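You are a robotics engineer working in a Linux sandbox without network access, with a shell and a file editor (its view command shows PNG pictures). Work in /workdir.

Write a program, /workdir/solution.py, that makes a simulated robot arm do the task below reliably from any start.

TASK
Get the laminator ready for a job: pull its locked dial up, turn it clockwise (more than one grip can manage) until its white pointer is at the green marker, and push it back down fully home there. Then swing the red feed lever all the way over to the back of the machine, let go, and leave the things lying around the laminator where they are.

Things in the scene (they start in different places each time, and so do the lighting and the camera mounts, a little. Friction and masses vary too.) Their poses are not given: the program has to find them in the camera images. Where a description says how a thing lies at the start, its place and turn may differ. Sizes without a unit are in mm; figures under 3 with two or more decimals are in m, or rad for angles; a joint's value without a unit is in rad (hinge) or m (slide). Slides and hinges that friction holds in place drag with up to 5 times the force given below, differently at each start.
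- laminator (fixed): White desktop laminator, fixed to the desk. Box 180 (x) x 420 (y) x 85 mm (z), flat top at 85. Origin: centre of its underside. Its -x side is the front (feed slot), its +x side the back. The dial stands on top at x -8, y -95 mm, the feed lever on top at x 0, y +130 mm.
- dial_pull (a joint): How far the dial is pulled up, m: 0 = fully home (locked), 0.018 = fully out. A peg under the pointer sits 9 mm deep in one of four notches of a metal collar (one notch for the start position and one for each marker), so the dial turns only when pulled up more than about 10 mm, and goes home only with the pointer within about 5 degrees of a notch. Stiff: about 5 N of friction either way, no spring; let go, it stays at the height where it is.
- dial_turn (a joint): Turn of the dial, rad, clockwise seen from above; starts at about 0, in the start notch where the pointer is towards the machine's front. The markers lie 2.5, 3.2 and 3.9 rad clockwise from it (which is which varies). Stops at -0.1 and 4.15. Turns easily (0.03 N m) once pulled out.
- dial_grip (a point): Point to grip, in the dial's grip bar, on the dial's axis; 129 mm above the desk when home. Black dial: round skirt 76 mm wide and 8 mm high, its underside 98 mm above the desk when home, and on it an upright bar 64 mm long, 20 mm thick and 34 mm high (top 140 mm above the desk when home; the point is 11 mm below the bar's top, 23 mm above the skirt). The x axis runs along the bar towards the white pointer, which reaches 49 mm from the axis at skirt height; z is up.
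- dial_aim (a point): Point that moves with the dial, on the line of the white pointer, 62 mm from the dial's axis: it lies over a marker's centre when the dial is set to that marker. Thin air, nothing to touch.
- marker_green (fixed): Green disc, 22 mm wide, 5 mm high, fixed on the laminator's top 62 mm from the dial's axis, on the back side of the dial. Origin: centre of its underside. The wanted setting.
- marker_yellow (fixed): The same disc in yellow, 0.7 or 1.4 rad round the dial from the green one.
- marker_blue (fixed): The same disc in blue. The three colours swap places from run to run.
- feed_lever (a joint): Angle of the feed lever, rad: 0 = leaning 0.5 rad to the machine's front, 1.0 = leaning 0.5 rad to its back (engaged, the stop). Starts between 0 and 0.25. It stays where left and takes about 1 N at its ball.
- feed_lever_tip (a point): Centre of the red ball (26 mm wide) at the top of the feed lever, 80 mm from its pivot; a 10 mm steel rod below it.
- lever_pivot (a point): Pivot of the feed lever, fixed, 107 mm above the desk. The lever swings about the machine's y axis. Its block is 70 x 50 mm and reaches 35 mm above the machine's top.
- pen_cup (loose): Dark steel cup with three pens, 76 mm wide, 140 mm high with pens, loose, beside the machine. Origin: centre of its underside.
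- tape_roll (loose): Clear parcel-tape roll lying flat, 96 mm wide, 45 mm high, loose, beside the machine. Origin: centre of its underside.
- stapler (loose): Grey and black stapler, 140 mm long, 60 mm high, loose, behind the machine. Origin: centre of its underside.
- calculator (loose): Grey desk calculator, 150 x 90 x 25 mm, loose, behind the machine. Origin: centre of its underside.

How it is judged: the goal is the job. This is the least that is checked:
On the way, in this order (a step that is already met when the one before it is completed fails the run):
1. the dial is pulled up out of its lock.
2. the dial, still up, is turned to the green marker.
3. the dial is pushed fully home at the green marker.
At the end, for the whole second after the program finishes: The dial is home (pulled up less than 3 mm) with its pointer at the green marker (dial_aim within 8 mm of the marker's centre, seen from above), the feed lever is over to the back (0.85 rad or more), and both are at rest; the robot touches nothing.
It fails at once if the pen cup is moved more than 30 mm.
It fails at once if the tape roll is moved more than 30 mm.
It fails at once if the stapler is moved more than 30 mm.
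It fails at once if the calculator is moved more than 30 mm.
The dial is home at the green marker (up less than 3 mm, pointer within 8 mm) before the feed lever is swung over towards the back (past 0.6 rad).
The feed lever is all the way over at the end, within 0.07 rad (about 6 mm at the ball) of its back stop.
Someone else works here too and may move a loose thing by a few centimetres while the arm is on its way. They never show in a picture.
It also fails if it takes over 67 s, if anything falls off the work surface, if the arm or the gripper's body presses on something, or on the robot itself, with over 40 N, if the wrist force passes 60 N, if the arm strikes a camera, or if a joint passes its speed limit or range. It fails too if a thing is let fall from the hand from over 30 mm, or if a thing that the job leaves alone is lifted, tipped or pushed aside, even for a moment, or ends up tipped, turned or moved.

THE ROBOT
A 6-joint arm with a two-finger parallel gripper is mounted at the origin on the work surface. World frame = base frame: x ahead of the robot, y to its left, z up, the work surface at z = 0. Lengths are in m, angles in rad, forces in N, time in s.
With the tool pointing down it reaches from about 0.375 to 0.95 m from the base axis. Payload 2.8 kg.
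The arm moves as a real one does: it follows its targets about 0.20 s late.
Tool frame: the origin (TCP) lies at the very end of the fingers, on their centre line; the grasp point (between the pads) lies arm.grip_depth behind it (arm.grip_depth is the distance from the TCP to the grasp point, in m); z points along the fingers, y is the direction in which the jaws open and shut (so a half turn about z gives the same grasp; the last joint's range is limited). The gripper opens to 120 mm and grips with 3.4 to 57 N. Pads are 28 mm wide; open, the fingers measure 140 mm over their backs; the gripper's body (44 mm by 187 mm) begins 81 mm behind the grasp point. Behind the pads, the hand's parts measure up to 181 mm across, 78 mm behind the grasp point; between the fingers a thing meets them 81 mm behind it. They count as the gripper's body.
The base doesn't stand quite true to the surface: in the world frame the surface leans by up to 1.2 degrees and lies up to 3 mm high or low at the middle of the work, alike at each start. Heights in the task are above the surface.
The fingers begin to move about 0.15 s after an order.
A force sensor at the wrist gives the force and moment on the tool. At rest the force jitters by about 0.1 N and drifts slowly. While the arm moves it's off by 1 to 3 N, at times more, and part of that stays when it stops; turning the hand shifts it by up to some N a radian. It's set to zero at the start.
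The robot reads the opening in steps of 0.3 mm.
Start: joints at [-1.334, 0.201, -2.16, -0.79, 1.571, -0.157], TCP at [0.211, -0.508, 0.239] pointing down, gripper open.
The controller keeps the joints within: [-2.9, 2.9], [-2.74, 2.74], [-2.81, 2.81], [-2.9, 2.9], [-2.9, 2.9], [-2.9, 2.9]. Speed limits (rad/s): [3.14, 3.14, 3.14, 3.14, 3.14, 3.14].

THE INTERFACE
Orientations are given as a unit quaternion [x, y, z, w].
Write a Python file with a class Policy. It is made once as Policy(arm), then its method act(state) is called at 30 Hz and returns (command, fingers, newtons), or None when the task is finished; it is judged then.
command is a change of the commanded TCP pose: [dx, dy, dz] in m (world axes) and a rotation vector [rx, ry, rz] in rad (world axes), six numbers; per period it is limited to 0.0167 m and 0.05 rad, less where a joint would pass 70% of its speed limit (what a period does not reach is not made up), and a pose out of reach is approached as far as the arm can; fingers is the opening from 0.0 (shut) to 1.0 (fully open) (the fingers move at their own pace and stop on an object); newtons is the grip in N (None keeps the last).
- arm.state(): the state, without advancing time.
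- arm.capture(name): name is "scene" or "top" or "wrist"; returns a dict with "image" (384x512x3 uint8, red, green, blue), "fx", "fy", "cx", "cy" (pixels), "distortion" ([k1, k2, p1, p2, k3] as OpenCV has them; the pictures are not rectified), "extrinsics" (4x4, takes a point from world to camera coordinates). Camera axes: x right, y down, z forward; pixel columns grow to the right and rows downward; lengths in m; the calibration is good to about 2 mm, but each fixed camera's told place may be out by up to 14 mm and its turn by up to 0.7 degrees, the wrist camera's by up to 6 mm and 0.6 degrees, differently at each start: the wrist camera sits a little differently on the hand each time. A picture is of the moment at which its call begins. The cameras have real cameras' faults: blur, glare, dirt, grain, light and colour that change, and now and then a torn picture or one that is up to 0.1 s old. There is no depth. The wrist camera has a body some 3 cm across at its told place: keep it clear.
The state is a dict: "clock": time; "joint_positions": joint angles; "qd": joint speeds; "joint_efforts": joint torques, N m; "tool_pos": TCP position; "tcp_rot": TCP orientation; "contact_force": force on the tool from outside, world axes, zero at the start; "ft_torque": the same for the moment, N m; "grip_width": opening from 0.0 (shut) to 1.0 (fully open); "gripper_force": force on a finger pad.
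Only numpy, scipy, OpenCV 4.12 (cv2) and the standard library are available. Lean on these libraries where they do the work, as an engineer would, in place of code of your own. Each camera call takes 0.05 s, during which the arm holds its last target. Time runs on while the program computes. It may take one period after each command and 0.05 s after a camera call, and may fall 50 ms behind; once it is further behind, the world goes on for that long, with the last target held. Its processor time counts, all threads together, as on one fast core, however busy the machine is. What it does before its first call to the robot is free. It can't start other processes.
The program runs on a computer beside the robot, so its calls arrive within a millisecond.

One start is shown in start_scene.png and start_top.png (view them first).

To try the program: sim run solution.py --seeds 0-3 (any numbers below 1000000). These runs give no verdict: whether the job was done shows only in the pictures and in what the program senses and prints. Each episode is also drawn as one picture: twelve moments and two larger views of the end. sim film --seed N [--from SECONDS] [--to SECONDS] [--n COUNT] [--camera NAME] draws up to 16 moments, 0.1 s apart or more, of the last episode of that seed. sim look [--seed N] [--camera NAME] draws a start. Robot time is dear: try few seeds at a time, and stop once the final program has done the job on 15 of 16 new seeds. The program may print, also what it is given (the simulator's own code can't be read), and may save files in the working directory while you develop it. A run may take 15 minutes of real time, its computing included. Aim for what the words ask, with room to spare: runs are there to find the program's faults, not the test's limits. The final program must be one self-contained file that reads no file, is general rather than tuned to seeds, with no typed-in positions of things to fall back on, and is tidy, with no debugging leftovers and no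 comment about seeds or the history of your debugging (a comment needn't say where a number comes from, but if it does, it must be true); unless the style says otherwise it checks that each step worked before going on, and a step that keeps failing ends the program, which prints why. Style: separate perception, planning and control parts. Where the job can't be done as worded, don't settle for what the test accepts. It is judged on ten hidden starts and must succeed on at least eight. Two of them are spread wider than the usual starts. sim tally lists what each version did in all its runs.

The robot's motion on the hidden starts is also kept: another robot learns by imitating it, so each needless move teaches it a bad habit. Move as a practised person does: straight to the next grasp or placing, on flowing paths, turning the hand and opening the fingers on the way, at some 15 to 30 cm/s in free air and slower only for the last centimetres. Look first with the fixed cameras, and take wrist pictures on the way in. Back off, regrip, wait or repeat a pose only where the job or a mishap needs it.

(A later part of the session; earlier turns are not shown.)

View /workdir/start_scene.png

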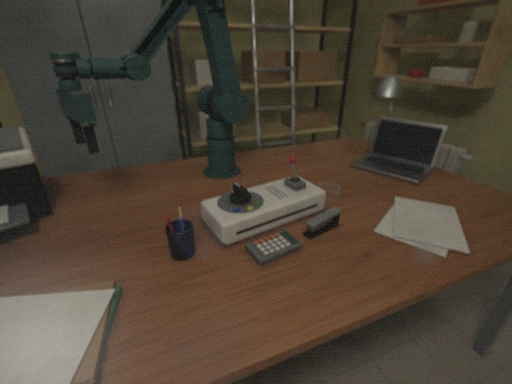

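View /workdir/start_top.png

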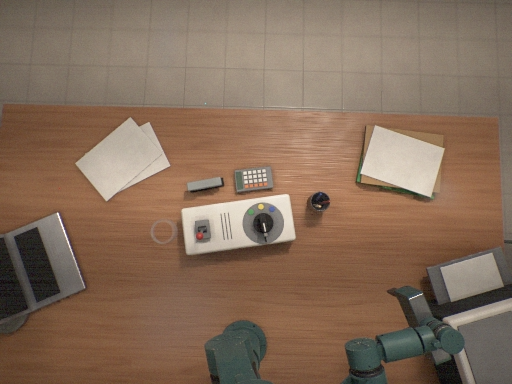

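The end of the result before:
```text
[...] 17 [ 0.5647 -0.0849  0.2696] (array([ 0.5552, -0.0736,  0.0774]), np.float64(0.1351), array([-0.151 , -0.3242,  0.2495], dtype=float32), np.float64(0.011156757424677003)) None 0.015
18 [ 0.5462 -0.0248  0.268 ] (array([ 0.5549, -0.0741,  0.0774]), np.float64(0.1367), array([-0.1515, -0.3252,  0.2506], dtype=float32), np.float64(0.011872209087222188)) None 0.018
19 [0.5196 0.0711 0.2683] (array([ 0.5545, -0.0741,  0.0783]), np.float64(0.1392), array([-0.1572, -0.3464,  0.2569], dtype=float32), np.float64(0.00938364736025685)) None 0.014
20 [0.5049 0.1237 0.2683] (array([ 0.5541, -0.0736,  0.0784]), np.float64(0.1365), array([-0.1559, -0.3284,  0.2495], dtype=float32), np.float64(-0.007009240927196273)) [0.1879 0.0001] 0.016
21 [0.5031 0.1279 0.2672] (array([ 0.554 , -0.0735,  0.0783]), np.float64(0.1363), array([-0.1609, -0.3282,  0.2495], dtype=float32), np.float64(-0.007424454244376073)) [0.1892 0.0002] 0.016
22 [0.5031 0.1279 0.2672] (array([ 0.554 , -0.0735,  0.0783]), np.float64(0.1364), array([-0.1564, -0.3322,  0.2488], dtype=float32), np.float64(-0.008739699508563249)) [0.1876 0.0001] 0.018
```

```bash
cd /workdir; cat > dev/tail.py <<'E'

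import pickle, os, inspect
_P=Policy
class _Arm:
    def __init__(s,arm):s.a=arm;s.grip_depth=arm.grip_depth;s.shots=[]
    def state(s):return s.a.state()
    def capture(s,n):
        st=s.a.state();c=s.a.capture(n);s.shots.append(dict(c,name=n,state=st));return c
class Policy(_P):
    def __init__(s,arm):
        s.arm=_Arm(arm);super().__init__(s.arm);s.log=[]
    def act(s,st):
        c=super().act(st);h=s.job.hand
        g=s.commands;names=[]
        while g is not None and g.gi_frame is not None: names.append(g.__name__);g=g.gi_yieldfrom
        s.log.append(dict(st=st,p=h.target.pos.copy(),yaw=h.target.yaw,ye=h.yaw_error,f=h.force.copy(),tq=h.torque,op=h.opening,ph='/'.join(names[1:4])))
        if c is None:
            e=s.job.eyes;k=len([f for f in os.listdir('/workdir/dev') if f.startswith('r_')])
            pickle.dump(dict(log=s.log,shots=s.arm.shots,fits=e.fits,mounts=e.mounts),open(f'/workdir/dev/r_{k}.pkl','wb'))
            np.set_printoptions(precision=4,suppress=True)
            print('log',k,'mounts',len(e.mounts),'fits',len(e.fits),e.machine,e.greenness/max(1,len(e.fits)))
        return c
E
cat > dev/go.sh <<'E'
cd /workdir; cat solution.py dev/tail.py > dev/logged.py; sim run dev/logged.py --seeds $1
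E
cat > dev/show.py <<'E'
import pickle,sys,numpy as np
np.set_printoptions(precision=1,suppress=True,linewidth=220,floatmode='fixed')
d=pickle.load(open(f'dev/r_{sys.argv[1]}.pkl','rb'));a,b,n=map(float,sys.argv[2:5])
for l in [l for l in d['log'] if a<=l['st']['clock']<=b][::int(n)]:
    s=l['st'];print('%.2f'%s['clock'],l['p']*1e3,s['tool_pos']*1e3,'y %.2f %.3f'%(l['yaw'],l['ye']),'F',l['f'],'%.2f'%l['tq'],'w %.1f %.0f'%(s['grip_width']*120,s['gripper_force']),l['ph'])
E
bash dev/go.sh 3; python3 dev/show.py 0 2.5 40 3
```

```text
seed 3: ran (7.63 s)
  peaks (forces smoothed over 0.04 s; joint_speed as a share of its limit): {'wrist_N': 21.12, 'joint_speed': 0.2}
  printed:
    stopped at 6.3 s: the dial does not come up out of its lock
    log 0 mounts 3 fits 6 Pose(pos=array([ 0.5558, -0.0737,  0.0779]), yaw=np.float64(0.13535525443781904)) [-0.1332 -0.3076  0.2517]
seed 3 drawn, picture: /workdir/pics/film_5_3.png
1 run
2.52 [557.5 -74.3 195.1] [551.4 -79.1 225.6] y 0.20 -0.014 F [-1.4  0.8 -0.0] 0.01 w 66.0 0 reach_dial/fly
2.67 [557.2 -73.9 173.9] [558.6 -76.3 209.3] y 0.19 -0.003 F [ 0.3  0.8 -2.3] 0.03 w 66.0 0 reach_dial/fly
2.77 [556.9 -73.8 159.7] [560.3 -75.6 198.3] y 0.19 -0.001 F [-0.1  0.3  0.3] 0.01 w 66.0 0 reach_dial/fly
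2.92 [556.4 -73.7 138.5] [558.3 -74.8 174.5] y 0.19 0.000 F [-1.6  0.7 -2.7] 0.01 w 66.0 0 reach_dial/fly
3.07 [556.1 -73.7 120.2] [559.4 -74.9 153.5] y 0.19 0.001 F [-1.3 -0.2 -0.9] 0.03 w 66.0 0 reach_dial/fly
3.17 [556.0 -73.7 113.2] [558.6 -74.6 140.7] y 0.19 0.001 F [-1.2  0.7 -0.9] 0.01 w 66.0 0 reach_dial/fly
3.27 [555.9 -73.7 110.7] [558.9 -74.9 128.2] y 0.19 0.001 F [-0.7  0.2 -1.7] -0.01 w 66.0 0 reach_dial/fly
3.37 [555.8 -73.7 110.4] [557.9 -74.5 118.6] y 0.19 0.001 F [-0.9  0.1 -1.8] -0.00 w 66.0 0 reach_dial/fly
3.47 [555.8 -73.7 110.4] [557.2 -74.2 114.0] y 0.19 0.001 F [-0.8  0.7 -1.3] 0.01 w 66.0 0 reach_dial/fly
3.57 [555.8 -73.7 110.4] [557.0 -74.1 112.4] y 0.19 0.001 F [-0.8  0.6 -0.8] 0.02 w 66.0 0 reach_dial/fly
3.67 [555.8 -73.7 110.4] [556.7 -74.1 111.7] y 0.19 0.001 F [-0.3  0.2  0.3] 0.00 w 66.0 0 grip_dial/grip/follow
3.77 [555.8 -73.7 110.4] [556.4 -74.0 111.3] y 0.19 0.001 F [0.0 0.3 0.3] -0.00 w 66.0 0 grip_dial/grip/follow
3.87 [555.8 -73.7 110.4] [556.2 -73.9 110.9] y 0.19 0.001 F [-0.4  0.4  0.4] -0.00 w 64.5 0 grip_dial/grip/follow
3.97 [555.8 -73.7 110.4] [556.1 -73.9 110.7] y 0.19 0.000 F [-0.1  0.6  0.3] -0.01 w 53.8 0 grip_dial/grip/follow
4.07 [555.8 -73.7 110.4] [556.0 -73.8 110.6] y 0.19 0.000 F [0.0 0.3 0.3] 0.00 w 32.2 0 grip_dial/grip/follow
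4.17 [555.8 -73.7 110.5] [556.0 -74.1 110.6] y 0.19 0.000 F [ 0.2 -0.5  0.4] 0.03 w 19.8 48 pull_dial/shift/follow
4.27 [555.8 -73.7 111.7] [556.0 -74.1 110.6] y 0.19 -0.000 F [ 0.6 -0.9 -0.1] 0.02 w 19.8 48 pull_dial/shift/follow
4.37 [555.8 -73.7 114.9] [556.0 -74.1 110.6] y 0.19 0.000 F [ 0.6 -1.6 -0.6] 0.05 w 19.8 48 pull_dial/shift/follow
4.47 [555.8 -73.7 119.3] [556.0 -74.1 110.6] y 0.19 0.000 F [ 0.5 -1.6 -0.5] 0.03 w 19.8 48 pull_dial/shift/follow
4.57 [556.0 -73.8 123.5] [555.7 -74.0 111.3] y 0.19 -0.000 F [ 11.6  -3.9 -13.6] 0.09 w 19.8 48 pull_dial/shift/follow
4.67 [556.3 -73.9 125.9] [555.7 -74.0 115.3] y 0.19 0.000 F [ 12.5  -4.5 -13.3] 0.08 w 19.8 48 pull_dial/shift/follow
4.77 [556.6 -73.9 126.6] [555.6 -73.9 119.1] y 0.19 0.000 F [ 13.0  -4.8 -13.1] 0.08 w 19.8 48 pull_dial/shift/follow
4.87 [557.0 -74.0 126.6] [555.6 -73.9 121.6] y 0.19 0.000 F [ 14.5  -4.7 -12.8] 0.08 w 19.8 48 pull_dial/wait/follow
4.97 [557.4 -74.1 126.6] [555.5 -73.9 122.7] y 0.19 0.000 F [ 15.6  -5.4 -13.0] 0.09 w 19.8 48 pull_dial/wait/follow
5.07 [557.8 -74.2 126.6] [555.5 -73.9 122.9] y 0.19 0.000 F [ 14.9  -5.3 -12.3] 0.10 w 19.8 48 pull_dial/wait/follow
5.17 [558.1 -74.3 126.6] [555.6 -73.9 122.9] y 0.19 0.000 F [ 13.1  -4.7 -11.2] 0.09 w 19.8 48 pull_dial/wait/follow
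5.27 [558.4 -74.4 126.6] [555.6 -73.9 122.9] y 0.19 0.000 F [ 11.4  -4.2 -10.0] 0.11 w 19.8 48 pull_dial/wait/follow
5.37 [558.7 -74.4 126.6] [555.7 -73.9 122.9] y 0.19 0.000 F [ 9.8 -3.7 -8.6] 0.09 w 19.8 48 pull_dial/wait/follow
5.47 [558.9 -74.5 126.6] [555.7 -73.9 122.9] y 0.19 0.000 F [ 8.4 -3.4 -7.8] 0.07 w 19.8 48 pull_dial/wait/follow
5.57 [559.0 -74.5 126.6] [555.7 -74.0 122.9] y 0.19 0.000 F [ 7.4 -3.1 -7.0] 0.08 w 19.8 48 pull_dial/wait/follow
5.67 [559.2 -74.6 126.6] [555.8 -74.0 122.8] y 0.19 0.000 F [ 6.4 -3.0 -6.1] 0.07 w 19.8 48 pull_dial/wait/follow
5.77 [559.3 -74.6 126.6] [555.8 -74.0 122.8] y 0.19 0.000 F [ 5.7 -2.6 -5.6] 0.07 w 19.8 48 pull_dial/wait/follow
5.87 [559.4 -74.6 126.6] [555.8 -74.0 122.8] y 0.19 0.000 F [ 5.2 -2.5 -5.3] 0.07 w 19.8 48 pull_dial/wait/follow
5.97 [559.5 -74.6 126.6] [555.8 -74.0 122.8] y 0.19 0.000 F [ 4.6 -2.2 -4.9] 0.07 w 19.8 48 pull_dial/wait/follow
6.07 [559.6 -74.6 126.6] [555.8 -74.0 122.8] y 0.19 0.000 F [ 4.0 -2.2 -4.7] 0.06 w 19.8 48 pull_dial/wait/follow
6.17 [559.6 -74.6 126.6] [555.9 -74.0 122.8] y 0.19 -0.000 F [ 1.0 -1.4 -2.0] 0.05 w 19.8 48 pull_dial/wait/follow
6.27 [559.6 -74.6 126.6] [556.0 -74.0 122.8] y 0.19 -0.000 F [-3.2 -0.3  0.8] 0.06 w 19.8 48 pull_dial/wait/follow
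```

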